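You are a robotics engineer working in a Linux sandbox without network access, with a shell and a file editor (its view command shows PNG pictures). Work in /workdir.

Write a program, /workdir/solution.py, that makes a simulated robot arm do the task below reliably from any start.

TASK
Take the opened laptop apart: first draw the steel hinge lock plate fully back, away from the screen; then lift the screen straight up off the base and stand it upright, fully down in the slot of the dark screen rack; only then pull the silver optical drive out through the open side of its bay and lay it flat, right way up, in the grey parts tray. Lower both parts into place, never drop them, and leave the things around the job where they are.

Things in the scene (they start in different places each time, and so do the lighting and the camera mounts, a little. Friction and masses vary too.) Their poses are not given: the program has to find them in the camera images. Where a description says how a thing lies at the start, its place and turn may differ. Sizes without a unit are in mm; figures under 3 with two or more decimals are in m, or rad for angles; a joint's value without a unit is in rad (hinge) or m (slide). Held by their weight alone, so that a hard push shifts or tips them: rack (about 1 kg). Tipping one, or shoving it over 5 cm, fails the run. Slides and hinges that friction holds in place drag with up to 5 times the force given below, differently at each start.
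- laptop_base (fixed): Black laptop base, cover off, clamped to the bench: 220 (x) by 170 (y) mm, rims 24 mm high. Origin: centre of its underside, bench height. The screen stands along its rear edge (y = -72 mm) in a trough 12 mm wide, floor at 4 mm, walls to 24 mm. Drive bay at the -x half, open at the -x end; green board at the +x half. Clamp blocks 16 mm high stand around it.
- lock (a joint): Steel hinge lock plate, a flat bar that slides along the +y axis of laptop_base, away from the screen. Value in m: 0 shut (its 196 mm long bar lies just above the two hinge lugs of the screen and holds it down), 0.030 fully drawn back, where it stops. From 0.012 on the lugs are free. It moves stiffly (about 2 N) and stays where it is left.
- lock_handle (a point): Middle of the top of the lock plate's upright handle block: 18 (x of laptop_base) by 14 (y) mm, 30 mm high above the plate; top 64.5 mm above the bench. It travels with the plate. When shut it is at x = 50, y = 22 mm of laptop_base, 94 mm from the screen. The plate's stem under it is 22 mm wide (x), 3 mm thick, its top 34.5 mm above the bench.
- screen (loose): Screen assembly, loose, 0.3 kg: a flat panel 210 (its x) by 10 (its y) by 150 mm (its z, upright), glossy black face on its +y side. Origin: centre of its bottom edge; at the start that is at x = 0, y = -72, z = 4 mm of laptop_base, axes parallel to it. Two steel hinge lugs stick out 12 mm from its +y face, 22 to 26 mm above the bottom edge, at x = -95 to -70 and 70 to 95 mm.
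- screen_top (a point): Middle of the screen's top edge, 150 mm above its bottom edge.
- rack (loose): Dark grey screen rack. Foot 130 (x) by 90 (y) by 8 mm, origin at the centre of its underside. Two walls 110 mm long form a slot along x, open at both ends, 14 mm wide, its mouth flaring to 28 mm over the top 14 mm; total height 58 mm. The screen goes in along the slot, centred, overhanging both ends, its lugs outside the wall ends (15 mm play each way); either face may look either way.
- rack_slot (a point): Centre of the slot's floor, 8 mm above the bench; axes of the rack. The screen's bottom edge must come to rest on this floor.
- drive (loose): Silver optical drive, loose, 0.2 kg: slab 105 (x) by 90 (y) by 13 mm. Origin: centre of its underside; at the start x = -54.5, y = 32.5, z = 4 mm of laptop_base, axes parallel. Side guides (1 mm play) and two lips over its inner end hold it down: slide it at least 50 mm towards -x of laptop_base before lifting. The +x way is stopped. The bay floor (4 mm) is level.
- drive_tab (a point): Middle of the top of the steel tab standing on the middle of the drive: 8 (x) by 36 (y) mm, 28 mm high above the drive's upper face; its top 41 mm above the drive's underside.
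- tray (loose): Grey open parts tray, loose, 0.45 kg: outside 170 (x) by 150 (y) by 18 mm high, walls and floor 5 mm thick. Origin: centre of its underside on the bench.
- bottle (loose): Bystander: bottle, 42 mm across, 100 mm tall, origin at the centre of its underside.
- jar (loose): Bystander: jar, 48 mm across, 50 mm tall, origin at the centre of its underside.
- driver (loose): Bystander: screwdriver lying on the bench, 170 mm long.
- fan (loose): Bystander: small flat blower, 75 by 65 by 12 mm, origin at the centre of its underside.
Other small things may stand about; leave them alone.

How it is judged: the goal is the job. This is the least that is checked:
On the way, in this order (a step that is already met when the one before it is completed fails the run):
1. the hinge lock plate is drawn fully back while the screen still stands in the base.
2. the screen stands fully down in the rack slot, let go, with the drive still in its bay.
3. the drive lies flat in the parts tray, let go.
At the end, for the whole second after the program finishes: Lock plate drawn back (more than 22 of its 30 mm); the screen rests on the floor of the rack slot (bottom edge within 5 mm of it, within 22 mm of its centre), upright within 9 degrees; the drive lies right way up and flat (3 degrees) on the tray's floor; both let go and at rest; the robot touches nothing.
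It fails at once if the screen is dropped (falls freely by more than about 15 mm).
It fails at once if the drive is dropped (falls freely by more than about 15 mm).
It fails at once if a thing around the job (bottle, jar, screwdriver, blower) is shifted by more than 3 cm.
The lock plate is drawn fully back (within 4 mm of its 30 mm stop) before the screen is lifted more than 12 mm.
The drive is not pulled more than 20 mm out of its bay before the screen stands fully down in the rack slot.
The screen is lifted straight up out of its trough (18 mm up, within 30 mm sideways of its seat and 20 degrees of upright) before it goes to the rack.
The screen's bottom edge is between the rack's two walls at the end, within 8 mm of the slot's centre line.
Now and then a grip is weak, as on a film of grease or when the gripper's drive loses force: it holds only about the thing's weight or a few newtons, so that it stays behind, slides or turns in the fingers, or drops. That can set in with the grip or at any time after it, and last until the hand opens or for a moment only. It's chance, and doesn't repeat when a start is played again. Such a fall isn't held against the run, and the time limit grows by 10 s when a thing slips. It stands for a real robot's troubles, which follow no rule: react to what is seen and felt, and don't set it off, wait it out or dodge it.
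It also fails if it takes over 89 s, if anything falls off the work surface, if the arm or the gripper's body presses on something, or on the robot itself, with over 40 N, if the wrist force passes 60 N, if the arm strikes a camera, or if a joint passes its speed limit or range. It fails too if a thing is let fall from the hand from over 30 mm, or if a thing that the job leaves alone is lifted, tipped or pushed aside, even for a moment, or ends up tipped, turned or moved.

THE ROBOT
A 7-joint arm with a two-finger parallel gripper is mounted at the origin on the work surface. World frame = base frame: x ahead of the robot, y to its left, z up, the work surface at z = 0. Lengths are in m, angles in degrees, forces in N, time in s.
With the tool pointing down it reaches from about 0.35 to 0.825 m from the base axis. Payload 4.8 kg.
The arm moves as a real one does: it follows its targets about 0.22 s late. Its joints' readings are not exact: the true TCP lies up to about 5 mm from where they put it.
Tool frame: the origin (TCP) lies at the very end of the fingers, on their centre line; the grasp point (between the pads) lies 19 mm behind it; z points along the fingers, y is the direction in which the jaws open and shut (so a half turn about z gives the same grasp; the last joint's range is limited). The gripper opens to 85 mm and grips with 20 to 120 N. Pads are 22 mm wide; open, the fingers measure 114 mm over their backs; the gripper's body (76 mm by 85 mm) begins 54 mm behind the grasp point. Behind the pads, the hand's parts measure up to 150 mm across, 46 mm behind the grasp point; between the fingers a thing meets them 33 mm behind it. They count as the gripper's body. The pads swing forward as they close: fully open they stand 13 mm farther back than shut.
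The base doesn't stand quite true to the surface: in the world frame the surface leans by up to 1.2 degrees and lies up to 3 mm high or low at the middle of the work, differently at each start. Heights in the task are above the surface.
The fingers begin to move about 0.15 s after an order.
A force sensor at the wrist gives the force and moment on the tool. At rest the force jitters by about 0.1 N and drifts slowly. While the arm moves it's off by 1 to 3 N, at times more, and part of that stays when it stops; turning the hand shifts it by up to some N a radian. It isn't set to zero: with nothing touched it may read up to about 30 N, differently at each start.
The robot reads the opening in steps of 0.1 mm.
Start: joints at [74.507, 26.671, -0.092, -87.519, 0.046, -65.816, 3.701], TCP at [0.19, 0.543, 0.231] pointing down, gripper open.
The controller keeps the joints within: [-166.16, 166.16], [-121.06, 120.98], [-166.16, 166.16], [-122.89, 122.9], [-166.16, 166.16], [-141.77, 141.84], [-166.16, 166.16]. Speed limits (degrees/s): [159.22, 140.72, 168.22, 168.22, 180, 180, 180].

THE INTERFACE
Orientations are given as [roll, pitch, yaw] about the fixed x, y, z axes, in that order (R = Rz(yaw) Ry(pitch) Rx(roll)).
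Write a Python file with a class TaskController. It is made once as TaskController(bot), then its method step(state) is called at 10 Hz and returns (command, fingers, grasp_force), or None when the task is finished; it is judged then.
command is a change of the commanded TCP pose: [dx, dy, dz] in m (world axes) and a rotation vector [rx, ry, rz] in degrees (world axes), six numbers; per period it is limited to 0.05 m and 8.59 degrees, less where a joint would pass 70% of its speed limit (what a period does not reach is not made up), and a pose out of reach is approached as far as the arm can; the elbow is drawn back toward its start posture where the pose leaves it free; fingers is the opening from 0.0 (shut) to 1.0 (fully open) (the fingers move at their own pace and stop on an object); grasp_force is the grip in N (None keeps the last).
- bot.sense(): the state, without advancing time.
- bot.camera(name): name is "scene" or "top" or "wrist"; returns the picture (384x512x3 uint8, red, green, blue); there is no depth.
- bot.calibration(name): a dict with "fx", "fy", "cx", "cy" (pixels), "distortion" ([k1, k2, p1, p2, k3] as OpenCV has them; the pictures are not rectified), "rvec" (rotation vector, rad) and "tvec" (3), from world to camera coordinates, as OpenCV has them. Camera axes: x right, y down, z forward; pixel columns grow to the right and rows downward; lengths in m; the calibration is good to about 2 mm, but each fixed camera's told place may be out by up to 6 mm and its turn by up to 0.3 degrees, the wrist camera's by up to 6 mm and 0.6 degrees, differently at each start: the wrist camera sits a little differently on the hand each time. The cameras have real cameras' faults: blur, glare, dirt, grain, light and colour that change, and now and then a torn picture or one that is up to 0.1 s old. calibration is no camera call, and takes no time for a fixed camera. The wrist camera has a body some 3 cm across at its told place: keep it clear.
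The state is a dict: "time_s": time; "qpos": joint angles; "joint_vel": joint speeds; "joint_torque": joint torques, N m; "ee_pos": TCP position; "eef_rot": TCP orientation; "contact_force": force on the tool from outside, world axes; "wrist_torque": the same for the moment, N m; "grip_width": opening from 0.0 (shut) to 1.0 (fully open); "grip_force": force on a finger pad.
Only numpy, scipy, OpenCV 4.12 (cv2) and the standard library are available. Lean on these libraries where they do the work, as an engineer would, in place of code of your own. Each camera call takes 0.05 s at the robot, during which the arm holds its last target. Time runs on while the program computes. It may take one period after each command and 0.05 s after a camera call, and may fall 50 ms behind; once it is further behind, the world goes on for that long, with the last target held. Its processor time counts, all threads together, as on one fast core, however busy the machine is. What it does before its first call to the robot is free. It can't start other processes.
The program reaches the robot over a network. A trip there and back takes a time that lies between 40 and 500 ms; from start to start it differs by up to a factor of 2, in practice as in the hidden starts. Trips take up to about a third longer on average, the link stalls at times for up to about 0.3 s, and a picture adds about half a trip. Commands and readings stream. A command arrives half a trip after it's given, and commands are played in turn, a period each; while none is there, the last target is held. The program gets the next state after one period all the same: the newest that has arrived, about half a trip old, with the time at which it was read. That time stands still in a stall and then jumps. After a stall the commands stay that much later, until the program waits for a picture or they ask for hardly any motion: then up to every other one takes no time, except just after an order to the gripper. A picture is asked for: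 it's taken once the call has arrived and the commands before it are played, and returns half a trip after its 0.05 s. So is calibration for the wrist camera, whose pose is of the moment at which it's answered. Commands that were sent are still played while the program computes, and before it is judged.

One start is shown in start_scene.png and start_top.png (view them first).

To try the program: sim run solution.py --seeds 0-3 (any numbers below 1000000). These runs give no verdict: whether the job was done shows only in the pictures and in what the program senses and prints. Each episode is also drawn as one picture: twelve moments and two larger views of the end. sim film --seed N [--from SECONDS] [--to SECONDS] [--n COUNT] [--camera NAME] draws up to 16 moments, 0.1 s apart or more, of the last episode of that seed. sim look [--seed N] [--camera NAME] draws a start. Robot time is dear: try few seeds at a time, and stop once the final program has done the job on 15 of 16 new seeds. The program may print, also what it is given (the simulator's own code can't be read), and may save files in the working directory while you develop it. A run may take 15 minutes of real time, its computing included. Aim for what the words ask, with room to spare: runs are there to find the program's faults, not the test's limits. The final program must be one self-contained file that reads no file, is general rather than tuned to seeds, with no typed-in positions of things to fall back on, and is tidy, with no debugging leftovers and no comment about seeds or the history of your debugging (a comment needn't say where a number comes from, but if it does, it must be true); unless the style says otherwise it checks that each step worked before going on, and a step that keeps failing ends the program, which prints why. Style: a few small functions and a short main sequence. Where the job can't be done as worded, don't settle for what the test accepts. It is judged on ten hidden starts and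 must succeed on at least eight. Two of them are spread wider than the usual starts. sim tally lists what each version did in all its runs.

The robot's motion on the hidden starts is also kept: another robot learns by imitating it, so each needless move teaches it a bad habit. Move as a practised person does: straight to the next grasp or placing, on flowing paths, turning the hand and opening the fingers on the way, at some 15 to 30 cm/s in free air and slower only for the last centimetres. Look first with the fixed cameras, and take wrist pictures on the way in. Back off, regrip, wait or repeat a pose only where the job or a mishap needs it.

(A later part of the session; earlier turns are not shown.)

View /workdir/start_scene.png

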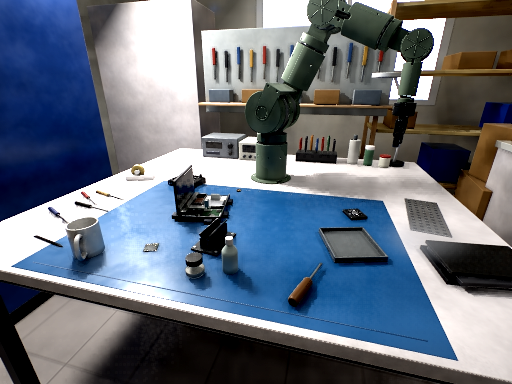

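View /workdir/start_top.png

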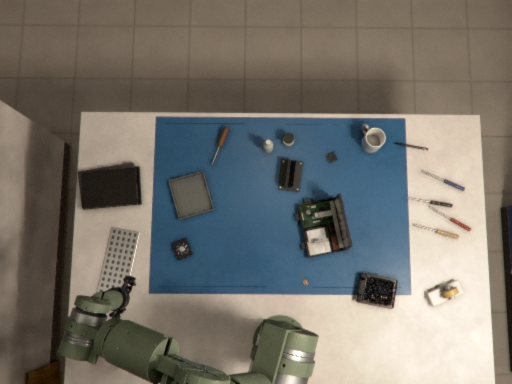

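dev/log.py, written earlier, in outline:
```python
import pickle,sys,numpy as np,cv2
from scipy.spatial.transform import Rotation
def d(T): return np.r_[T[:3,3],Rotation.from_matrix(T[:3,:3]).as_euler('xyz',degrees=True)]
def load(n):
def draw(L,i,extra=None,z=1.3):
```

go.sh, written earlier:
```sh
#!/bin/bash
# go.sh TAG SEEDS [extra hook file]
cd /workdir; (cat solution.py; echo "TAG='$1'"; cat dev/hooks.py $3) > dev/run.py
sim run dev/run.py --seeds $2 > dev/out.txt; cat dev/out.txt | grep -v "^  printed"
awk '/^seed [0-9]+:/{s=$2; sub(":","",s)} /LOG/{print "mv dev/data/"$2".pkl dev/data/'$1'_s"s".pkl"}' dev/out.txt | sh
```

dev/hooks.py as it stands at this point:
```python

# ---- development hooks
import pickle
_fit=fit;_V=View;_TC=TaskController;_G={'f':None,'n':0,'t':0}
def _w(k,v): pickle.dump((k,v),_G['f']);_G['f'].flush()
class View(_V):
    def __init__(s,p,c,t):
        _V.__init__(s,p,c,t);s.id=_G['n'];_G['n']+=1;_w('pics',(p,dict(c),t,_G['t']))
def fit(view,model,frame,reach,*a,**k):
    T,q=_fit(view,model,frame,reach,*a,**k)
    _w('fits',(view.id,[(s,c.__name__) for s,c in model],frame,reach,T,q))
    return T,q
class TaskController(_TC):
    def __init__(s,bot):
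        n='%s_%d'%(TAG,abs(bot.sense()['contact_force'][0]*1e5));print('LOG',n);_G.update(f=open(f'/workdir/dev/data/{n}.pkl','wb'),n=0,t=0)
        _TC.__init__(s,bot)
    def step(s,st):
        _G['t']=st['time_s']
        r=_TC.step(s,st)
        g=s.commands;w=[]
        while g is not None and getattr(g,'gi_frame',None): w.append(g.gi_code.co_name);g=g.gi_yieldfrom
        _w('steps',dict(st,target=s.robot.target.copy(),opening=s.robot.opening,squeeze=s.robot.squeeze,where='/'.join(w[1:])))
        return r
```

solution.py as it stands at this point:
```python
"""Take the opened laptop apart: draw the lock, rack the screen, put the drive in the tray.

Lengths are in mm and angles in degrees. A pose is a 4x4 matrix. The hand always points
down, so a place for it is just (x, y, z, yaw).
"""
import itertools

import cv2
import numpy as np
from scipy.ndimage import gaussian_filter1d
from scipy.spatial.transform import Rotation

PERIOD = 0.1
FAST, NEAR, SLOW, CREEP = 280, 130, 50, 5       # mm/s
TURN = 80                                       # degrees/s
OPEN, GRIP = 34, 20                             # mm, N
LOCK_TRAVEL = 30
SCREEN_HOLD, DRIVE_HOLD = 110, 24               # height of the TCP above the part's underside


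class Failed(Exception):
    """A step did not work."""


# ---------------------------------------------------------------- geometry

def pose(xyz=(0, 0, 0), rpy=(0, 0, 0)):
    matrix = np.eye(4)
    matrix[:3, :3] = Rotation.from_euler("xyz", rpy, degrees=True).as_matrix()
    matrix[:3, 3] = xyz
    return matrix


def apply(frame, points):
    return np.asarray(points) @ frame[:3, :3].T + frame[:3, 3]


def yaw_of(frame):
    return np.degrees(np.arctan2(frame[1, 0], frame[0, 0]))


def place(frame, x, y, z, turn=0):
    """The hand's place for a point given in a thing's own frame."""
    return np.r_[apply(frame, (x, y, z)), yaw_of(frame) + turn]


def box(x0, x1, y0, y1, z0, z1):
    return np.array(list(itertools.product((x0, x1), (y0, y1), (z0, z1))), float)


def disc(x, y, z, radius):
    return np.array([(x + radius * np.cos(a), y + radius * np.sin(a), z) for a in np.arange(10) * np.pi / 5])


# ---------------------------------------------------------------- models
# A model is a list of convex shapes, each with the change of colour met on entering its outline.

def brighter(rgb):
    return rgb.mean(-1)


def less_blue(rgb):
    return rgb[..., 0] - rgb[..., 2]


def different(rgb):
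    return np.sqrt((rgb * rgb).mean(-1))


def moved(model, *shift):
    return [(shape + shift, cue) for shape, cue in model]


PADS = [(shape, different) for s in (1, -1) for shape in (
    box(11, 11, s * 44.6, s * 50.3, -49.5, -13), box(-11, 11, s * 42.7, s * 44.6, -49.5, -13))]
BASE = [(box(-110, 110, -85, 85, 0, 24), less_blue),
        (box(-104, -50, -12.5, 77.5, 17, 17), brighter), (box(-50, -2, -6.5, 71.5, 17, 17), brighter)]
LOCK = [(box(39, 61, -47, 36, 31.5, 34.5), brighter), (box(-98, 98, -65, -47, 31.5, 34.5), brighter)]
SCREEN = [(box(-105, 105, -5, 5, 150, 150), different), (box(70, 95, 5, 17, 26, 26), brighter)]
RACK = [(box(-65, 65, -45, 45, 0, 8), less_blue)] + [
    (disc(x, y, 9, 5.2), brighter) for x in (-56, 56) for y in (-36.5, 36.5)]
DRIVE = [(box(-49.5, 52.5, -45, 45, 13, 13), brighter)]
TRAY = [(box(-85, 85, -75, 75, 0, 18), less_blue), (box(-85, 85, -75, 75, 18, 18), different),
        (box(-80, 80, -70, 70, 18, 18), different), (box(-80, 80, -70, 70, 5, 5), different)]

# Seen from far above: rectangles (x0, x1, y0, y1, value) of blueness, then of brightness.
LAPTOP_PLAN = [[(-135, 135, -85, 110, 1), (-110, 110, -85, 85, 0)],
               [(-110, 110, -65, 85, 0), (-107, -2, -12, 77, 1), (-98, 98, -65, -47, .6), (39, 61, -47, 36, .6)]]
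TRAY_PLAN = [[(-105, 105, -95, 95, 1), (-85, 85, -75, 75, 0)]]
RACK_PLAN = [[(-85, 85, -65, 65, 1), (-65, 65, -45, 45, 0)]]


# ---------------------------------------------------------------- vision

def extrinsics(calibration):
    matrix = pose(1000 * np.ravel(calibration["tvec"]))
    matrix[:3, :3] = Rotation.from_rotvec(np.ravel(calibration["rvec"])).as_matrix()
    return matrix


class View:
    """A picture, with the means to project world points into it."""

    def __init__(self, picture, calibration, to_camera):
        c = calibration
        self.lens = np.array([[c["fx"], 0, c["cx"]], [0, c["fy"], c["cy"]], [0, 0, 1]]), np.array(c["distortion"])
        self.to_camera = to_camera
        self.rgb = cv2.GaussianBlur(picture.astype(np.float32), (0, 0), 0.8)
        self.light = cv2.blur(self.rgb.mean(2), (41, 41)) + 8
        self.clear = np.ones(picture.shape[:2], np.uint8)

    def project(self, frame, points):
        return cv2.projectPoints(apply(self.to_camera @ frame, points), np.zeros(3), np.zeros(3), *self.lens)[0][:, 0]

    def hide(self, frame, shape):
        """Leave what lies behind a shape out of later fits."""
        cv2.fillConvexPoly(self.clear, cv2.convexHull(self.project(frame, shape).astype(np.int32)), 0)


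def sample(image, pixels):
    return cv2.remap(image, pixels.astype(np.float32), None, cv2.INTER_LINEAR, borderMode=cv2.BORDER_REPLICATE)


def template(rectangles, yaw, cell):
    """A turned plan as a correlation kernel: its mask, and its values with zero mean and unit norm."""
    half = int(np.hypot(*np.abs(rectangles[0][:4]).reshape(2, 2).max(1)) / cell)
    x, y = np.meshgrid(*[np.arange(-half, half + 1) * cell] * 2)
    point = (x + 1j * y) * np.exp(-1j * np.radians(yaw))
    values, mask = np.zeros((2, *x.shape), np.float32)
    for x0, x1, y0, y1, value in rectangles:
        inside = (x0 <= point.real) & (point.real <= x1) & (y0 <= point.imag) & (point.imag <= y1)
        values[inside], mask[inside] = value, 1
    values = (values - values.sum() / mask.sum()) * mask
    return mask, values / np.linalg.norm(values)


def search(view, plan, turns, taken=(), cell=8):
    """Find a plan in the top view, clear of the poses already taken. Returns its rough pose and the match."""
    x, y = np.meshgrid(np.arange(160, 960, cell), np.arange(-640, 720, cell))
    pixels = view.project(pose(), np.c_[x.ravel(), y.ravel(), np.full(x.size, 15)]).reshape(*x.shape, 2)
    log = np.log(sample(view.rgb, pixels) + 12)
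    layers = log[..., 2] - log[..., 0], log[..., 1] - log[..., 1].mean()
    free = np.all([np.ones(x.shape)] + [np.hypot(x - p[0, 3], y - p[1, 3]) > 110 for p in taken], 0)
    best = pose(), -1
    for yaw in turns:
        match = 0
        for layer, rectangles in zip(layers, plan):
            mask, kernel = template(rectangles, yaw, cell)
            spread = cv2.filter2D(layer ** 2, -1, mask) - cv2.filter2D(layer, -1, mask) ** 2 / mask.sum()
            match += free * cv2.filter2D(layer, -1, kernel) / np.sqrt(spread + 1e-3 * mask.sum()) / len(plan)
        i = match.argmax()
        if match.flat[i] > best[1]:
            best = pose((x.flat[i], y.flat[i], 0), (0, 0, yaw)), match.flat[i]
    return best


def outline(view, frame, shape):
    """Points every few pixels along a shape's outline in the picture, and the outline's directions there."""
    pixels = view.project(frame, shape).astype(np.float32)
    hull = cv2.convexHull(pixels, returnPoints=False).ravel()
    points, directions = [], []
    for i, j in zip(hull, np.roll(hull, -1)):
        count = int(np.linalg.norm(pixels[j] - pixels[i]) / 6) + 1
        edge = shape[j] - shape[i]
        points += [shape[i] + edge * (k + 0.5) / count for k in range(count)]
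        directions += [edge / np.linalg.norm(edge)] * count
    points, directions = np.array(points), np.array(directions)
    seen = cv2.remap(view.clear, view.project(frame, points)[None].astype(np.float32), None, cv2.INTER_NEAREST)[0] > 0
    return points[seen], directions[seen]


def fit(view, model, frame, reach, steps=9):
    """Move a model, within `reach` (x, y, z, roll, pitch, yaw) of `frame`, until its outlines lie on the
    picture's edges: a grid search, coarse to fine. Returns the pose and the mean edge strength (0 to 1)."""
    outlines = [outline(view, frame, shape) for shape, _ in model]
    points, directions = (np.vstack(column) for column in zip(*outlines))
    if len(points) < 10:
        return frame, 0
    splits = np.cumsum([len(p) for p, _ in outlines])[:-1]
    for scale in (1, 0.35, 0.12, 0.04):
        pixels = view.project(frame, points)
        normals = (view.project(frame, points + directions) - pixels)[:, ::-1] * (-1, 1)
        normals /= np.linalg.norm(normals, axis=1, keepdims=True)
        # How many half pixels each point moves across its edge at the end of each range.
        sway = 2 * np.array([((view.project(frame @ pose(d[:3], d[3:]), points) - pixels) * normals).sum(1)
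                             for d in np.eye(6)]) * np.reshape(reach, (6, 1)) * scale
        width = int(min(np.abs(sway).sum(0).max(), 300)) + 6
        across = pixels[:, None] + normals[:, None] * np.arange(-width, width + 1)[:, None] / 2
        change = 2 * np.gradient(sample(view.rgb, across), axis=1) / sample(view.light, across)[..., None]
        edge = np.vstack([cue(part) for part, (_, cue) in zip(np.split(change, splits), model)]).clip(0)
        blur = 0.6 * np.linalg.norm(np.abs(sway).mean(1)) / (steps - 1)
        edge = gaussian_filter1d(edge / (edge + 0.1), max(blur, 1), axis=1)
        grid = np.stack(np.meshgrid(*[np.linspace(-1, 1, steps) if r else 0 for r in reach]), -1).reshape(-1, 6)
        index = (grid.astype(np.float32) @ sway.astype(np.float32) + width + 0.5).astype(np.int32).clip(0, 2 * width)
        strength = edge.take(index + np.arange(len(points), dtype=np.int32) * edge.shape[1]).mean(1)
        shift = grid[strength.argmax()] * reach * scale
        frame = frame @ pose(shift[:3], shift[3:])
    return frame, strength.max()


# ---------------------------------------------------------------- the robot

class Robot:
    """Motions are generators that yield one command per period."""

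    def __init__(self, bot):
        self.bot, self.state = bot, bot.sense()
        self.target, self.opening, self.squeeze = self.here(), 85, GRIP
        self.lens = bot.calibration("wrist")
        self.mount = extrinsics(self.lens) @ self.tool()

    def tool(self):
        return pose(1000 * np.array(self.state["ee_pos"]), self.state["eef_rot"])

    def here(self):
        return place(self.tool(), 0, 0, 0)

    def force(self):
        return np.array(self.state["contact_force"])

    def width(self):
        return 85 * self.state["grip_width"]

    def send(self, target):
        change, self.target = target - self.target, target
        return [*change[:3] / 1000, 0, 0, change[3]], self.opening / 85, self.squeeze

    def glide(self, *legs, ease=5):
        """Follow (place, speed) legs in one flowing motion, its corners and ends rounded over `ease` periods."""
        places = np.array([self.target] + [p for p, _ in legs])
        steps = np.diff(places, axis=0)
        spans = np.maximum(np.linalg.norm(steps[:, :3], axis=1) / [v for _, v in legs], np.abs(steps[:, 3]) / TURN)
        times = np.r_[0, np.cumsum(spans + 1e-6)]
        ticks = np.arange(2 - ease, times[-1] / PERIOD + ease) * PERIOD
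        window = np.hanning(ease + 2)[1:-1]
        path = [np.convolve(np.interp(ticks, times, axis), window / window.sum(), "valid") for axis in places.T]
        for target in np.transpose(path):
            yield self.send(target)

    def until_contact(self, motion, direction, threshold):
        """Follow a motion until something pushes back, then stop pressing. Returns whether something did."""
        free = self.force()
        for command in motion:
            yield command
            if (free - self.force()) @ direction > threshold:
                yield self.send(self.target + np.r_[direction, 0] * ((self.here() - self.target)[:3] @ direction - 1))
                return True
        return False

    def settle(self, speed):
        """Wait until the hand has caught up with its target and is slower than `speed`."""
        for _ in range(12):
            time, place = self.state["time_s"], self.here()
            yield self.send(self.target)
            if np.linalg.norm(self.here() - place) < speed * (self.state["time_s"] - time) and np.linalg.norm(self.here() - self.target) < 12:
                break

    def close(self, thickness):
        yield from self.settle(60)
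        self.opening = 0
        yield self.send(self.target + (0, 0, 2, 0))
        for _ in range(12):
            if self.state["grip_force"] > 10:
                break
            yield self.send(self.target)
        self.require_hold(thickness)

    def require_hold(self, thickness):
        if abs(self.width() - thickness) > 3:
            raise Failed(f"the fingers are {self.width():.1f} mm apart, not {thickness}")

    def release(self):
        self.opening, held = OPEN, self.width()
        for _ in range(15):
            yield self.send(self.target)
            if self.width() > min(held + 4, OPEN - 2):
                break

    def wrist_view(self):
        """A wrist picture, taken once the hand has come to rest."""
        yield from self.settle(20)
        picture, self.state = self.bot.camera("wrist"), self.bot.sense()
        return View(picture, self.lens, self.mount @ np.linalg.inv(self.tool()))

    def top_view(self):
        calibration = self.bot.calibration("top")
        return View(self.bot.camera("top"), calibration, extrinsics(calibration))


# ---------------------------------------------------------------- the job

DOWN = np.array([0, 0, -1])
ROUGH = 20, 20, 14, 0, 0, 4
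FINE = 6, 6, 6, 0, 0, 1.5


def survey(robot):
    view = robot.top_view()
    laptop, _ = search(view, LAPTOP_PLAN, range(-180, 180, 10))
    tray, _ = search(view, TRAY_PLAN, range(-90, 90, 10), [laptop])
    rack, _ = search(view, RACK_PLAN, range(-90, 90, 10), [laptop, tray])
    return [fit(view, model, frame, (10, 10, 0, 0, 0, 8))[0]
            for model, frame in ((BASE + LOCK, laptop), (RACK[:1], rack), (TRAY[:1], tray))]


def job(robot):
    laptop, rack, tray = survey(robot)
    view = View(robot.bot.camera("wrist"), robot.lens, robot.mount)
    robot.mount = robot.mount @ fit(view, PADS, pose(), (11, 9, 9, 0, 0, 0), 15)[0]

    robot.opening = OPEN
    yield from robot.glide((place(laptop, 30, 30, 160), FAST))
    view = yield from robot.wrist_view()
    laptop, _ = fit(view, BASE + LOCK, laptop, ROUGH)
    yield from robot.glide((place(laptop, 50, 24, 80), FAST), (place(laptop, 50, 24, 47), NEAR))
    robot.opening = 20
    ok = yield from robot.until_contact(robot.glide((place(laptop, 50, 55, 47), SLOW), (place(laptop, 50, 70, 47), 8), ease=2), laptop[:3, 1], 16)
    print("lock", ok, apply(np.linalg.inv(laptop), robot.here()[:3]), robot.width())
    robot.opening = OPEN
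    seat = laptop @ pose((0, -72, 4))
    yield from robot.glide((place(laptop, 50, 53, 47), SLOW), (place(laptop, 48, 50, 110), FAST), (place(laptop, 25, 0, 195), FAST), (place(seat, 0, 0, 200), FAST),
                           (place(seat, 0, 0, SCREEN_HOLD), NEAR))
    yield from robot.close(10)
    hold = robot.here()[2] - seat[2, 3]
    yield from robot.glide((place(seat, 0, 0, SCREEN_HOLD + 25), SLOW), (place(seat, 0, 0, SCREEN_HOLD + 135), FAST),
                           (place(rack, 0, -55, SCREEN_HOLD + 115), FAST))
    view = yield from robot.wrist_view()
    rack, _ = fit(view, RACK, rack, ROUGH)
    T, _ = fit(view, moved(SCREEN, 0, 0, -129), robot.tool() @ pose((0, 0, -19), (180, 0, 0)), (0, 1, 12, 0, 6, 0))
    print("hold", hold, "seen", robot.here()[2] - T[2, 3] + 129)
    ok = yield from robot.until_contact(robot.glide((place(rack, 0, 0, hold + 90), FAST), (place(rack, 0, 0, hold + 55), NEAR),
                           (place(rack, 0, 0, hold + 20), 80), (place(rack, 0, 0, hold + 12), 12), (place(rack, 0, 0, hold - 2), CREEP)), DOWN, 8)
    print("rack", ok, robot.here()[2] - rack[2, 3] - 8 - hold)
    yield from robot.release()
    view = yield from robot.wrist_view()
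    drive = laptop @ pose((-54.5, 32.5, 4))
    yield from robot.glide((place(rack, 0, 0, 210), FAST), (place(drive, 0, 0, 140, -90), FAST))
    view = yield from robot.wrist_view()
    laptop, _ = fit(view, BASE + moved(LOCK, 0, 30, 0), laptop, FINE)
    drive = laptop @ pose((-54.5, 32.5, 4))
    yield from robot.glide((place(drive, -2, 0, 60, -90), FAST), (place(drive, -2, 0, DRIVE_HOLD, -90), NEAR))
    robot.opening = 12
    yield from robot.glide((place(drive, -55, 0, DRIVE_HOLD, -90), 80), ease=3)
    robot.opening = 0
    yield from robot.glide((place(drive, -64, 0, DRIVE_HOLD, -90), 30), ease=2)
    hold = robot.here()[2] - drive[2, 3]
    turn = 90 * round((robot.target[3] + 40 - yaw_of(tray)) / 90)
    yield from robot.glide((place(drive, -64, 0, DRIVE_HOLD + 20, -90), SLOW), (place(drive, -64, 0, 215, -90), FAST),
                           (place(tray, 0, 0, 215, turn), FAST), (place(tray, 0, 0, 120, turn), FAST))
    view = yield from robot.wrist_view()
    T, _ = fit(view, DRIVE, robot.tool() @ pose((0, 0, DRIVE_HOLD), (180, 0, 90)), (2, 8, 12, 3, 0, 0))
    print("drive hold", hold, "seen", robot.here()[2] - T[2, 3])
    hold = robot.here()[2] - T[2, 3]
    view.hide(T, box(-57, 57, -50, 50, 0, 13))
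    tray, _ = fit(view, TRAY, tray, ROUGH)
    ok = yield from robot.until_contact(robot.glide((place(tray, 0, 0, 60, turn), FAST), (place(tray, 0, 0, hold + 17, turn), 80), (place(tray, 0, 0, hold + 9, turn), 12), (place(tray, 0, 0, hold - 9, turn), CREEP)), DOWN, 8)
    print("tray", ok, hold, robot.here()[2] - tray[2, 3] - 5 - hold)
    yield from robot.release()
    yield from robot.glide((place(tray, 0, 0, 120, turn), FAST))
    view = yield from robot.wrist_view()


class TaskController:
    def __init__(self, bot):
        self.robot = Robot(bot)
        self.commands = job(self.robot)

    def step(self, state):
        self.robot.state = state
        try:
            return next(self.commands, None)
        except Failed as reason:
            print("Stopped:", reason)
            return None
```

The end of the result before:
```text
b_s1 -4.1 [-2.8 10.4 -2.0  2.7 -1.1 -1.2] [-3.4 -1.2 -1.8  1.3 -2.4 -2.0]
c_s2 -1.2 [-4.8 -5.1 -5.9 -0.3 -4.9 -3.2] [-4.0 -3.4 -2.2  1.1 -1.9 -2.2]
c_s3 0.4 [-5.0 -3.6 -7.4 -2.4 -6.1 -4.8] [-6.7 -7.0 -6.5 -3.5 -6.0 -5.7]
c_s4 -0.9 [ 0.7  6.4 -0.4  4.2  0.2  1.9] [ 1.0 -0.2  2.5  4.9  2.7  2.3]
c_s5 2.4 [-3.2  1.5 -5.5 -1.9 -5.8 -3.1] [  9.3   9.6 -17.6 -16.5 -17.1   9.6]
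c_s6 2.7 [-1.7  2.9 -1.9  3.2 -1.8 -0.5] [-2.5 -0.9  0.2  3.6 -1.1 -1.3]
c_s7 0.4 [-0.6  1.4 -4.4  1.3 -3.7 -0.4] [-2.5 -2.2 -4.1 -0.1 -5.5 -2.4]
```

```bash
cd /workdir; cp solution.py dev/v1.py; cat > solution.py <<'E'
"""Take the opened laptop apart: draw the lock, stand the screen in the rack, lay the drive in the tray.

The top camera finds the things roughly. Just before each grasp or placing, one wrist picture
fixes the pose by fitting the thing's outlines to the picture's edges. Stops and floors are felt.

Lengths are in mm and angles in degrees. A pose is a 4x4 matrix. The hand always points down,
so a place for it is just (x, y, z, yaw).
"""
import itertools
from types import SimpleNamespace

import cv2
import numpy as np
from scipy.ndimage import gaussian_filter1d
from scipy.spatial.distance import cdist
from scipy.spatial.transform import Rotation

PERIOD = 0.1
FAST, NEAR, SLOW, TOUCH = 280, 120, 50, 5   # speeds, mm/s
TURN = 80                                   # degrees/s
WIDE, OPEN, GRIP = 85, 34, 20               # finger openings, mm, and grip force, N
SCREEN_HOLD, DRIVE_HOLD = 110, 24           # height of the TCP above a held part's underside
ABOVE_SCREEN = 215                          # TCP height at which a held drive clears the standing screen
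LOCK_TRAVEL = 30
UP = np.array([0, 0, 1, 0])
TRIES = 3


class Failed(Exception):
    """A step did not work."""


def require(condition, reason):
    if not condition:
        raise Failed(reason)


# ---------------------------------------------------------------- geometry

def pose(xyz=(0, 0, 0), rpy=(0, 0, 0)):
    matrix = np.eye(4)
    matrix[:3, :3] = Rotation.from_euler("xyz", rpy, degrees=True).as_matrix()
    matrix[:3, 3] = xyz
    return matrix


def apply(frame, points):
    return np.asarray(points) @ frame[:3, :3].T + frame[:3, 3]


def within(frame, points):
    """World points in a thing's own frame."""
    return apply(np.linalg.inv(frame), points)


def yaw_of(frame):
    return np.degrees(np.arctan2(frame[1, 0], frame[0, 0]))


def place(frame, x, y, z, yaw=None):
    """The hand's place at a point of a thing's frame, turned like the thing unless a yaw is given."""
    return np.r_[apply(frame, (x, y, z)), yaw_of(frame) if yaw is None else yaw]


def box(x0, x1, y0, y1, z0, z1):
    return np.array(list(itertools.product((x0, x1), (y0, y1), (z0, z1))), float)


def disc(x, y, z, radius):
    return np.array([(x + radius * np.cos(a), y + radius * np.sin(a), z) for a in np.arange(10) * np.pi / 5])


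# ---------------------------------------------------------------- what the things look like
# A model is a list of convex shapes, each with the change of colour that is met on entering it.

def brighter(change):
    return change.mean(-1)


def darker(change):
    return -change.mean(-1)


def less_blue(change):
    return change[..., 0] - change[..., 2]


def different(change):
    return np.sqrt((change * change).mean(-1))


def moved(model, *shift):
    return [(shape + shift, cue) for shape, cue in model]


PADS = [(shape, different) for side in (1, -1) for shape in (
    box(11, 11, side * 44.6, side * 50.3, -49.5, -13), box(-11, 11, side * 42.7, side * 44.6, -49.5, -13))]
BASE = [(box(-109, 110, -85, 85, 0, 24), less_blue),
        (box(-103.5, -51, -12.5, 76.5, 17, 17), brighter), (box(-51, -2, -5.5, 70, 17, 17), brighter)]
LOCK = [(box(39.5, 61, -47, 37, 31.5, 34.5), brighter), (box(-98, 98, -65, -47, 31.5, 34.5), brighter)]
SCREEN = [(box(-105, 105, -5, 5, 150, 150), different)] + 3 * [(box(70, 95, 5, 17, 26, 26), different)]
RACK = [(box(-65, 65, -45, 45, 0, 8), less_blue)] + [
    (disc(x, y, 10, 5.2), brighter) for x in (-55, 55) for y in (-36, 36)]
DRIVE = [(box(-48.5, 52.5, -45, 45, 13, 13), different), (box(-54, -48.5, -44, 44, 13, 13), different),
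         (box(-4, 4, -18, 18, 41, 41), different)]
TRAY = [(box(-85, 85, -75, 75, 0, 18), less_blue), (box(-80, 80, -70, 70, 18, 18), darker)]

# A plan is a thing seen from far above: rectangles (x0, x1, y0, y1, value) of blueness, then of brightness.
LAPTOP_PLAN = [[(-135, 135, -85, 110, 1), (-110, 110, -85, 85, 0)],
               [(-110, 110, -65, 85, 0), (-107, -2, -12, 77, 1), (-98, 98, -65, -47, .6), (39, 61, -47, 37, .6)]]
TRAY_PLAN = [[(-105, 105, -95, 95, 1), (-85, 85, -75, 75, 0)]]
RACK_PLAN = [[(-85, 85, -65, 65, 1), (-65, 65, -45, 45, 0)]]
DRIVE_PLAN = [[(-70, 70, -62, 62, 1), (-52, 52, -45, 45, 0)], [(-70, 70, -62, 62, 0), (-52, 52, -45, 45, 1)]]

# How far (x, y, z, roll, pitch, yaw) a wrist picture may move a pose: the top camera's, or an earlier wrist picture's.
ROUGH, FINE = (25, 25, 16, 0, 0, 4), (8, 8, 8, 0, 0, 2)


# ---------------------------------------------------------------- vision

def extrinsics(calibration):
    matrix = pose(1000 * np.ravel(calibration["tvec"]))
    matrix[:3, :3] = Rotation.from_rotvec(np.ravel(calibration["rvec"])).as_matrix()
    return matrix


class View:
    """A picture, and the camera's pose when it was taken."""

    def __init__(self, picture, lens, to_camera):
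        self.matrix = np.array([[lens["fx"], 0, lens["cx"]], [0, lens["fy"], lens["cy"]], [0, 0, 1]])
        self.distortion, self.to_camera = np.array(lens["distortion"]), to_camera
        self.rgb = cv2.GaussianBlur(picture.astype(np.float32), (0, 0), 0.8)
        self.light = cv2.blur(self.rgb.mean(2), (41, 41)) + 8

    def project(self, frame, points):
        points = apply(self.to_camera @ frame, points)
        return cv2.projectPoints(points, np.zeros(3), np.zeros(3), self.matrix, self.distortion)[0][:, 0]

    def shows(self, pixels):
        return ((pixels > 4) & (pixels < np.array(self.light.shape[::-1]) - 5)).all(-1)


def sample(image, pixels):
    return cv2.remap(image, pixels.astype(np.float32), None, cv2.INTER_LINEAR, borderMode=cv2.BORDER_REPLICATE)


def correlate(layer, rectangles, yaw, cell):
    """Normalised correlation of a map of the bench with turned rectangles, at every cell."""
    half = int(np.sqrt(2) * np.abs(rectangles).max() / cell)
    x, y = np.meshgrid(*[np.arange(-half, half + 1) * cell] * 2)
    point = (x + 1j * y) * np.exp(-1j * np.radians(yaw))
    kernel, mask = np.zeros((2, *x.shape), np.float32)
    for x0, x1, y0, y1, value in rectangles:
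        inside = (x0 <= point.real) & (point.real <= x1) & (y0 <= point.imag) & (point.imag <= y1)
        kernel[inside], mask[inside] = value, 1
    kernel = (kernel - kernel.sum() / mask.sum()) * mask
    spread = cv2.filter2D(layer ** 2, -1, mask) - cv2.filter2D(layer, -1, mask) ** 2 / mask.sum()
    return cv2.filter2D(layer, -1, kernel) / np.linalg.norm(kernel) / np.sqrt(spread + 1e-3 * mask.sum())


def search(view, plan, span, taken=(), cell=8):
    """The rough pose, turned by up to `span` and away from those taken, at which a plan best matches the bench."""
    x, y = np.meshgrid(np.arange(160, 960, cell), np.arange(-640, 720, cell))
    pixels = view.project(pose(), np.c_[x.ravel(), y.ravel(), np.full(x.size, 15)]).reshape(*x.shape, 2)
    log = np.log(sample(view.rgb, pixels) + 12)
    layers = log[..., 2] - log[..., 0], log[..., 1] - log[..., 1].mean()
    free = np.all([view.shows(pixels)] + [np.hypot(x - p[0, 3], y - p[1, 3]) > 110 for p in taken], 0)
    yaws = range(-span, span, 10)
    match = free * np.array([sum(correlate(*pair, yaw, cell) for pair in zip(layers, plan)) for yaw in yaws])
    turn, i = divmod(match.argmax(), x.size)
    return pose((x.flat[i], y.flat[i], 0), (0, 0, yaws[turn]))


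def outline(view, frame, shape):
    """Points every few pixels along a shape's outline in the picture, and the outline's directions there."""
    pixels = view.project(frame, shape).astype(np.float32)
    hull = cv2.convexHull(pixels, returnPoints=False).ravel()
    points, directions = [], []
    for i, j in zip(hull, np.roll(hull, -1)):
        count, side = int(np.linalg.norm(pixels[j] - pixels[i]) / 6) + 1, shape[j] - shape[i]
        points += [shape[i] + side * (k + 0.5) / count for k in range(count)]
        directions += [side / np.linalg.norm(side)] * count
    shown = view.shows(view.project(frame, points))
    return np.array(points)[shown], np.array(directions)[shown]


def fit(view, model, frame, reach):
    """Move a model, within `reach` of `frame`, until its outlines lie on the picture's edges.

    A grid search, coarse to fine. Returns the pose and the mean strength (0 to 1) of the edges there."""
    outlines = [outline(view, frame, shape) for shape, _ in model]
    points, directions = (np.vstack(column) for column in zip(*outlines))
    if len(points) < 20:
        return frame, 0
    splits = np.cumsum([len(p) for p, _ in outlines])[:-1]
    for scale, steps in ((1, 11), (0.3, 7), (0.12, 7), (0.05, 7), (0.02, 5)):
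        pixels = view.project(frame, points)
        normals = (view.project(frame, points + directions) - pixels)[:, ::-1] * (-1, 1)
        normals /= np.linalg.norm(normals, axis=1, keepdims=True)
        # How many half pixels each point moves across its edge at the end of each range.
        sway = [((view.project(frame @ pose(d[:3], d[3:]), points) - pixels) * normals).sum(1) for d in np.eye(6)]
        sway = np.float32(2 * scale * np.reshape(reach, (6, 1)) * sway)
        width = int(np.abs(sway).sum(0).max()) + 6
        across = pixels[:, None] + normals[:, None] * np.arange(-width, width + 1)[:, None] / 2
        change = 2 * np.gradient(sample(view.rgb, across), axis=1) / sample(view.light, across)[..., None]
        edge = np.vstack([cue(part) for part, (_, cue) in zip(np.split(change, splits), model)]).clip(0)
        blur = 0.6 * np.linalg.norm(np.abs(sway).mean(1)) / (steps - 1)
        edge = gaussian_filter1d(edge / (edge + 0.1), max(blur, 1), axis=1)
        grid = np.stack(np.meshgrid(*[np.linspace(-1, 1, steps) if r else 0 for r in reach]), -1).reshape(-1, 6)
        index = (np.float32(grid) @ sway + (width + 0.5)).astype(np.int32)
        strength = edge.take(index + np.arange(len(points), dtype=np.int32) * edge.shape[1]).mean(1)
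        shift = grid[strength.argmax()] * reach * scale
        frame = frame @ pose(shift[:3], shift[3:])
    return frame, strength.max()


def locate(view, name, model, reach, *guesses, least=0.25):
    """The best fit from any of the guesses, if it is good enough."""
    frame, strength = max((fit(view, model, guess, reach) for guess in guesses), key=lambda result: result[1])
    require(strength > least, f"the {name} is not to be seen")
    return frame


# ---------------------------------------------------------------- the robot

class Robot:
    """The arm and its hand. Motions are generators that yield one command per period."""

    def __init__(self, bot):
        self.bot, self.state = bot, bot.sense()
        self.target, self.opening = self.here(), WIDE
        self.held = 0       # thickness of the part in the fingers
        self.lens = bot.calibration("wrist")
        self.mount = extrinsics(self.lens) @ self.tool()

    def tool(self):
        return pose(1000 * np.array(self.state["ee_pos"]), self.state["eef_rot"])

    def here(self):
        return place(self.tool(), 0, 0, 0)

    def width(self):
        return WIDE * self.state["grip_width"]

    def send(self, target):
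        if self.held and self.width() < self.held - 3:
            self.held = 0
            raise Failed("the part slipped out of the fingers")
        change, self.target = target - self.target, target
        return [*change[:3] / 1000, 0, 0, change[3]], self.opening / WIDE, GRIP

    def glide(self, *legs, ease=5):
        """Follow (place, speed) legs in one flowing motion, its corners and ends rounded over `ease` periods."""
        places = np.array([self.target] + [goal for goal, _ in legs])
        steps, speeds = np.diff(places, axis=0), [speed for _, speed in legs]
        spans = np.maximum(np.linalg.norm(steps[:, :3], axis=1) / speeds, np.abs(steps[:, 3]) / TURN)
        times = np.r_[0, np.cumsum(spans + 1e-6)]
        ticks = np.arange(2 - ease, times[-1] / PERIOD + ease) * PERIOD
        window = np.hanning(ease + 2)[1:-1]
        path = [np.convolve(np.interp(ticks, times, axis), window / window.sum(), "valid") for axis in places.T]
        for target in np.transpose(path):
            yield self.send(target)

    def rise(self, height, speed=FAST):
        """The leg that goes straight up to at least a height."""
        return np.r_[self.target[:2], max(height, self.target[2]), self.target[3]], speed

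    def until_contact(self, motion, direction, threshold):
        """Follow a motion until something pushes back, then stop pressing. Returns whether something did."""
        free = np.array(self.state["contact_force"])
        for command in motion:
            yield command
            if (free - self.state["contact_force"]) @ direction > threshold:
                ahead = (self.target - self.here())[:3] @ direction
                yield self.send(self.target - np.r_[direction, 0] * (ahead + 1))
                return True
        return False

    def settle(self, speed):
        """Let the hand catch up with its target, until it is slower than `speed`."""
        for _ in range(15):
            time, before = self.state["time_s"], self.here()
            yield self.send(self.target)
            if (np.linalg.norm((self.here() - before)[:3]) < speed * (self.state["time_s"] - time)
                    and np.linalg.norm((self.here() - self.target)[:3]) < 12):
                return

    def grip(self, thickness):
        """Shut the fingers. The stiff arm is eased up a little, or its lag would press the part down."""
        self.opening = 0
        yield self.send(self.target + 2 * UP)
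        for _ in range(15):
            if self.state["grip_force"] > 0 and self.width() < thickness + 1.5:
                break
            yield self.send(self.target)
        require(abs(self.width() - thickness) < 3, f"the fingers shut to {self.width():.1f} mm, not {thickness}")
        self.held = thickness

    def release(self):
        self.opening, self.held, shut = OPEN, 0, self.width()
        for _ in range(15):
            yield self.send(self.target)
            if self.width() > shut + 3:
                return
        raise Failed("the fingers do not open")

    def wrist_view(self):
        picture, self.state = self.bot.camera("wrist"), self.bot.sense()
        return View(picture, self.lens, self.mount @ np.linalg.inv(self.tool()))

    def look(self, measure):
        """Come to rest and measure something in a wrist picture; in a second one if the first is bad."""
        yield from self.settle(20)
        try:
            return measure(self.wrist_view())
        except Failed:
            return measure(self.wrist_view())


# ---------------------------------------------------------------- parts of the job

def screen_clearance(scene, points):
    """How near points come to the racked screen, seen from above."""
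    screen = apply(scene.rack, np.linspace((-105, 0, 0), (105, 0, 0), 22))
    return cdist(np.atleast_2d(points)[:, :2], screen[:, :2]).min()


def best_yaw(robot, scene, frame, turns):
    """The nearest of some turns to a thing that suits the last joint and keeps the camera off the screen."""
    def cost(yaw):
        camera = apply(pose(frame[:3, 3], (0, 0, yaw)), (80, 0, 0))
        twist = abs(yaw - np.degrees(np.arctan2(frame[1, 3], frame[0, 3])))
        return abs(yaw - robot.target[3]) + 1000 * (twist > 150) + 500 * (screen_clearance(scene, camera) < 45)
    return min((yaw_of(frame) + turn + laps for turn in turns for laps in (-360, 0, 360)), key=cost)


def held_screen(robot, view):
    """The screen's pose in the fingers, where it may have slid down or swung about the pads."""
    pads = robot.tool() @ pose((0, 0, -4), (180, 0, 0))
    drop = SCREEN_HOLD + 19
    return locate(view, "held screen", moved(SCREEN, 0, 0, -drop), (0, 0.6, 22, 0, 8, 0.8), pads) @ pose((0, 0, -drop))


def held_drive(robot, view, turn):
    """The drive's pose in the fingers, where its tab may have slid."""
    return locate(view, "held drive", DRIVE, (0.6, 8, 12, 3, 0, 0), robot.tool() @ pose((0, 0, DRIVE_HOLD + 5), (180, 0, turn)))


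def set_down(robot, see_part, part, floor, yaw, entry):
    """Lower the held part, straight down from `entry` above a floor, until it is felt to rest there; let go."""
    goal = np.r_[floor[:3, 3] + robot.here()[:3] - part[:3, 3], yaw]
    stages = (entry, FAST), (entry / 2, NEAR), (13, 70), (5, 12), (-9, TOUCH)
    motion = robot.glide(*[(goal + height * UP, speed) for height, speed in stages])
    touched = yield from robot.until_contact(motion, -UP[:3], 8)
    if not touched or robot.here()[2] - goal[2] > 9:
        part = yield from robot.look(see_part)
        gap = part[2, 3] - floor[2, 3]
        require(gap < 9, f"the part stopped {gap:.0f} mm above its place")
    yield from robot.release()


def lies_in_tray(view, scene, drive):
    if np.linalg.norm(within(scene.tray, drive[:3, 3])) > 60:
        return False
    tray = locate(view, "tray", TRAY, ROUGH, scene.tray)
    return (np.abs(within(tray, apply(drive, box(-52, 52, -45, 45, 0, 0))) - (0, 0, 5)) < (81, 71, 9)).all()


def find_lost_screen(robot, *sites):
    """After a slip the screen can only be taken up again if it still stands. Returns its site."""
    site = min(sites, key=lambda frame: np.linalg.norm(frame[:2, 3] - robot.here()[:2]))
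    robot.opening = 60
    yield from robot.glide(robot.rise(190), (place(site, 0, 0, 200), FAST))
    yield from robot.look(lambda view: locate(view, "standing screen", SCREEN, (12, 3, 6, 7, 0, 0), site))
    return site


def find_lost_drive(robot, scene):
    """Look for the drive below where it was lost. Returns its pose, or None if it lies in the tray."""
    def measure(view):
        found = search(view, DRIVE_PLAN, 90) @ pose((0, 0, 5))
        drive = locate(view, "drive", DRIVE, (16, 16, 14, 0, 0, 8), found, found @ pose(rpy=(0, 0, 180)), scene.drive)
        return None if lies_in_tray(view, scene, drive) else drive
    robot.opening = WIDE
    yield from robot.glide(robot.rise(170), (np.r_[robot.here()[:2], ABOVE_SCREEN, robot.target[3]], FAST))
    return (yield from robot.look(measure))


def take_drive(robot, scene, yaw):
    """Go down over the tab, slide the drive clear of the bay's lips if it is under them, and grip it."""
    drive = scene.drive
    robot.opening = OPEN
    yield from robot.glide((place(drive, -2, 0, max(robot.target[2] - 80, 70), yaw), FAST),
                           (place(drive, -2, 0, 60, yaw), FAST), (place(drive, -2, 0, DRIVE_HOLD, yaw), NEAR))
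    x, y, _ = within(scene.laptop, drive[:3, 3])
    if -112 < x < -45 and abs(y - 32.5) < 8:
        # The tab slides between loose fingers: a tight grip would force the arm's sag on the bay.
        robot.opening = 12
        yield from robot.glide((place(scene.laptop, -110, 32.5, 4 + DRIVE_HOLD, yaw), 80), ease=3)
        robot.opening = 0
        yield from robot.glide((place(scene.laptop, -119, 32.5, 4 + DRIVE_HOLD, yaw), 30), ease=2)
        scene.drive = scene.laptop @ pose((-119, 32.5, 4))
    else:
        yield from robot.settle(60)
    yield from robot.grip(8)
    scene.turn = 90 if (yaw - yaw_of(drive)) % 360 < 180 else -90


# ---------------------------------------------------------------- the steps

def survey(robot, scene, again):
    """Find the things with the top camera, and the wrist camera's true seat from the finger pads that it sees."""
    lens = robot.bot.calibration("top")
    view = View(robot.bot.camera("top"), lens, extrinsics(lens))
    reach = 10, 10, 0, 0, 0, 8
    scene.laptop = locate(view, "laptop", BASE + LOCK, reach, search(view, LAPTOP_PLAN, 180))
    scene.tray = locate(view, "tray", TRAY[:1], reach, search(view, TRAY_PLAN, 90, [scene.laptop]))
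    scene.rack = locate(view, "rack", RACK[:1], reach, search(view, RACK_PLAN, 90, [scene.laptop, scene.tray]))
    view = View(robot.bot.camera("wrist"), robot.lens, robot.mount)
    pads = locate(view, "hand", PADS, (11, 9, 9, 0, 0, 0), pose())
    robot.mount = robot.mount @ locate(view, "hand", PADS, (1.5, 1.5, 1.5, 0, 0, 0.5), pads)
    yield robot.send(robot.target)


def approach_laptop(robot, scene, again):
    yield from robot.glide((place(scene.laptop, 20, 28, 180), FAST))
    scene.laptop = yield from robot.look(lambda view: locate(view, "laptop", BASE + LOCK, ROUGH, scene.laptop))


def draw_lock(robot, scene, again):
    """Straddle the handle and draw it back between loose fingers, until its stop is felt."""
    laptop, drawn, robot.opening = scene.laptop, 0, OPEN
    if again:
        yield from robot.glide(robot.rise(110), (place(laptop, 20, 40, 180), FAST))
        half_drawn = laptop @ pose((0, LOCK_TRAVEL / 2, 0))
        lock = yield from robot.look(lambda view: locate(view, "lock", LOCK, (2, 18, 3, 0, 0, 0), half_drawn))
        drawn = within(laptop, lock[:3, 3])[1]
    yield from robot.glide((place(laptop, 50, 23 + drawn, 85), FAST), (place(laptop, 50, 23 + drawn, 47), NEAR))
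    robot.opening = 20
    motion = robot.glide((place(laptop, 50, 55, 47), SLOW), (place(laptop, 50, 70, 47), 8), ease=2)
    stopped = yield from robot.until_contact(motion, laptop[:3, 1], 15)
    drawn = within(laptop, robot.here()[:3])[1] - robot.width() / 2 + 7 - 22
    require(stopped and abs(drawn - LOCK_TRAVEL) < 6, f"the lock's stop was not felt (drawn {drawn:.0f} mm)")


def rack_screen(robot, scene, again):
    seat = scene.laptop @ pose((0, -72, 4))
    lift = [robot.rise(SCREEN_HOLD + 130)]
    if not robot.held:
        if not again:
            robot.opening = OPEN
            arc = [(place(scene.laptop, *point), FAST) for point in ((48, 48, 110), (25, 0, 195), (0, -72, 204))]
        elif (yield from find_lost_screen(robot, seat, scene.rack @ pose((0, 0, 8)))) is seat:
            arc = []
        else:
            return
        yield from robot.glide(*arc, (place(seat, 0, 0, SCREEN_HOLD), NEAR))
        yield from robot.settle(60)
        yield from robot.grip(10)
        lift = [(place(seat, 0, 0, SCREEN_HOLD + 25), SLOW), (place(seat, 0, 0, SCREEN_HOLD + 135), FAST)]
    # Just short of the rack, the screen does not hide it from the camera.
    yield from robot.glide(*lift, (place(scene.rack, 0, -55, SCREEN_HOLD + 130), FAST))
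    scene.rack, screen = yield from robot.look(
        lambda view: (locate(view, "rack", RACK, ROUGH, scene.rack), held_screen(robot, view)))
    slot = scene.rack @ pose((0, 0, 8))
    yield from set_down(robot, lambda view: held_screen(robot, view), screen, slot, yaw_of(slot), entry=100)


def stow_drive(robot, scene, again):
    if not again:
        # The camera goes on the side of the empty trough, away from the rack.
        yaw, model = yaw_of(scene.laptop) - 90, BASE + moved(LOCK, 0, LOCK_TRAVEL, 0)
        yield from robot.glide(robot.rise(ABOVE_SCREEN), (place(scene.laptop, -54.5, 32.5, 150, yaw), FAST))
        scene.laptop = yield from robot.look(lambda view: locate(view, "laptop", model, FINE, scene.laptop))
        scene.drive = scene.laptop @ pose((-54.5, 32.5, 4))
        yield from take_drive(robot, scene, yaw)
    elif not robot.held:
        drive = yield from find_lost_drive(robot, scene)
        if drive is None:
            return
        scene.drive = drive
        yield from take_drive(robot, scene, best_yaw(robot, scene, drive, (-90, 90)))
    yaw = best_yaw(robot, scene, scene.tray, (0, 90, 180, 270))
    near_screen = screen_clearance(scene, np.linspace(robot.target[:2], scene.tray[:2, 3])) < 125
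    height = ABOVE_SCREEN if near_screen else 140
    # Low over the tray, the drive does not hide its rims from the camera.
    yield from robot.glide(robot.rise(robot.target[2] + 20, SLOW), robot.rise(height),
                           (place(scene.tray, 0, 0, height, yaw), FAST), (place(scene.tray, 0, 0, 75, yaw), FAST))
    scene.tray, drive = yield from robot.look(
        lambda view: (locate(view, "tray", TRAY, ROUGH, scene.tray), held_drive(robot, view, scene.turn)))
    yaw = best_yaw(robot, scene, scene.tray, [90 * round((yaw - yaw_of(scene.tray)) / 90)])
    floor = scene.tray @ pose((0, 0, 5))
    yield from set_down(robot, lambda view: held_drive(robot, view, scene.turn), drive, floor, yaw, entry=30)
    scene.drive = pose(floor[:3, 3], (0, 0, yaw - scene.turn))
    yield from robot.glide(robot.rise(130))
    stowed = yield from robot.look(lambda view: lies_in_tray(view, scene, locate(view, "drive", DRIVE, FINE, scene.drive)))
    require(stowed, "the drive does not lie flat in the tray")


def job(robot):
    scene = SimpleNamespace()
    for step in (survey, approach_laptop, draw_lock, rack_screen, stow_drive):
        for attempt in range(TRIES):
            try:
                yield from step(robot, scene, again=attempt > 0)
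                break
            except Failed as reason:
                print(f"{step.__name__}: {reason}")
        else:
            print(f"Stopped: {step.__name__} failed {TRIES} times.")
            return


class TaskController:
    def __init__(self, bot):
        self.robot = Robot(bot)
        self.commands = job(self.robot)

    def step(self, state):
        self.robot.state = state
        return next(self.commands, None)
E
sed -i 's/squeeze=s.robot.squeeze,/held=s.robot.held,/' dev/hooks.py
cat >> dev/hooks.py <<'E'
E
cat > dev/sum.py <<'E'
from log import *
import itertools
for n in sys.argv[1:]:
    L=load(n);St=L['steps'];f0=St[0]['contact_force']
    print('==',n,'T=%.1f'%St[-1]['time_s'],' q:',' '.join('%d:%.2f'%(f[0],f[5]) for f in L['fits']))
    o=[]
    for w,g in itertools.groupby(St,key=lambda s:s['where']):
        g=list(g);F=np.array([s['contact_force']-f0 for s in g]);i=np.linalg.norm(F,axis=1).argmax()
        if np.linalg.norm(F[i])>9: o.append('%s@%.1f %s'%('/'.join(x[:7] for x in w.split('/')[-2:]),g[i]['time_s'],F[i].round().astype(int)))
    print('   ',' | '.join(o))
    r=[]
    for w,g in itertools.groupby(St,key=lambda s:s['where']):
        g=list(g)
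        if w.endswith('set_down/until_contact'):
            z=np.array([s['target'][2] for s in g]);dz=-np.diff(z);k=np.where(abs(dz-1.2)<.25)[0]
            k=k[0]+1 if len(k) else -1
            r.append('contact %.1f mm after start of 12mm/s, %.1fs'%(z[k]-g[-1]['ee_pos'][2]*1e3,g[-1]['time_s']-g[k]['time_s']))
    print('   ',r,'q7 %.0f..%.0f'%(min(s['qpos'][6] for s in St),max(s['qpos'][6] for s in St)))
E
dev/go.sh d 2-3; python3 dev/sum.py d_s2 d_s3; python3 dev/log.py d_s2
```

View /tmp/a.png

```text
seed 2: stopped at 26.26 s: the force at the wrist passed 60 N (26.26 s, 0.67 s of it while the program computed)
  peaks (forces smoothed over 0.04 s; joint_speed as a share of its limit): {'wrist_N': 61.04, 'joint_speed': 0.23}
    LOG d_48175
seed 3: ran (31.47 s, 0.6 s of it while the program computed)
  peaks (forces smoothed over 0.04 s; joint_speed as a share of its limit): {'wrist_N': 42.85, 'joint_speed': 0.32}
    LOG d_580821
seed 2 drawn, picture: /workdir/pics/film_18_2.png
seed 3 drawn, picture: /workdir/pics/film_18_3.png
2 run
== d_s2 T=26.1  q: 0:0.57 0:0.64 0:0.65 1:0.52 1:0.55 2:0.38 3:0.50 3:0.40 4:0.44 5:0.25 5:0.41
    draw_lo/until_c@7.4 [  2 -17  -4] | rack_sc/glide@7.6 [  1 -29 -10] | rack_sc/glide@10.2 [-3  0 10] | set_dow/until_c@16.3 [ 3  0 14] | set_dow/release@16.5 [ 4  1 24] | take_dr/glide@21.9 [ 2  0 13] | take_dr/grip@22.1 [2 0 9]
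    ['contact 5.6 mm after start of 12mm/s, 1.2s', 'contact -7.3 mm after start of 12mm/s, 0.1s'] q7 -29..102
== d_s3 T=29.9  q: 0:0.57 0:0.55 0:0.66 1:0.53 1:0.56 2:0.45 3:0.56 3:0.42 4:0.51 5:0.36 5:0.46 6:0.59 6:0.47
    draw_lo/until_c@7.0 [ -6 -19 -17] | rack_sc/glide@7.2 [ -9 -38 -19] | rack_sc/glide@10.6 [-2 -7 -6] | set_dow/until_c@16.0 [-2 -1 16] | set_dow/release@16.1 [-3 -2 14] | take_dr/glide@21.8 [ 1 -4 19] | take_dr/grip@22.0 [ 2 -1 15] | set_dow/until_c@28.4 [-6  2 22] | set_dow/release@28.5 [-5  2 22]
    ['contact 8.4 mm after start of 12mm/s, 1.7s', 'contact 7.1 mm after start of 12mm/s, 1.5s'] q7 -14..127
0 t0.0 5 [ 610.2 -228.4    0.0    0.0    0.0    7.0] moved [-6.5 -3.4  0.0  0.0  0.0 -3.0] 0.57
0 t0.0 1 [620.4  42.9   0.0   0.0   0.0  -5.7] moved [ 4.4  2.9  0.0  0.0  0.0 -5.7] 0.64
0 t0.0 1 [529.2 198.4   0.0   0.0   0.0   3.4] moved [ 1.2 -1.6  0.0  0.0  0.0  3.4] 0.65
1 t0.0 4 [-7.2  1.3 -1.4  0.0  0.0  0.0] moved [-7.2  1.3 -1.4  0.0  0.0  0.0] 0.52
1 t0.0 4 [-7.1  1.2 -1.4  0.0  0.0 -0.1] moved [ 0.0 -0.1 -0.0  0.0  0.0 -0.1] 0.55
2 t4.7 5 [ 604.3 -227.2   -9.1    0.0    0.0    7.6] moved [-5.7  1.9 -9.1  0.0  0.0  0.6] 0.38
3 t13.4 5 [515.8 199.9  -5.0   0.0   0.0   4.0] moved [-13.3   2.3  -5.0   0.0   0.0   0.5] 0.50
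3 t13.4 4 [531.9 142.2 260.1  -0.1  -0.3   3.5] moved [ 0.0 -0.3 15.3  0.0 -0.3 -0.0] 0.40
4 t19.3 5 [ 604.2 -227.1   -7.5    0.0    0.0    7.4] moved [-0.0  0.1  1.5  0.0  0.0 -0.2] 0.44
5 t25.0 2 [599.7  48.9 -17.5   0.0   0.0  -4.5] moved [-21.2   4.0 -17.5   0.0   0.0   1.1] 0.25
5 t25.0 3 [619.7  42.6  51.0   0.5   0.1  -5.5] moved [-0.5 -2.1  5.2  0.5  0.0 -0.0] 0.41
```

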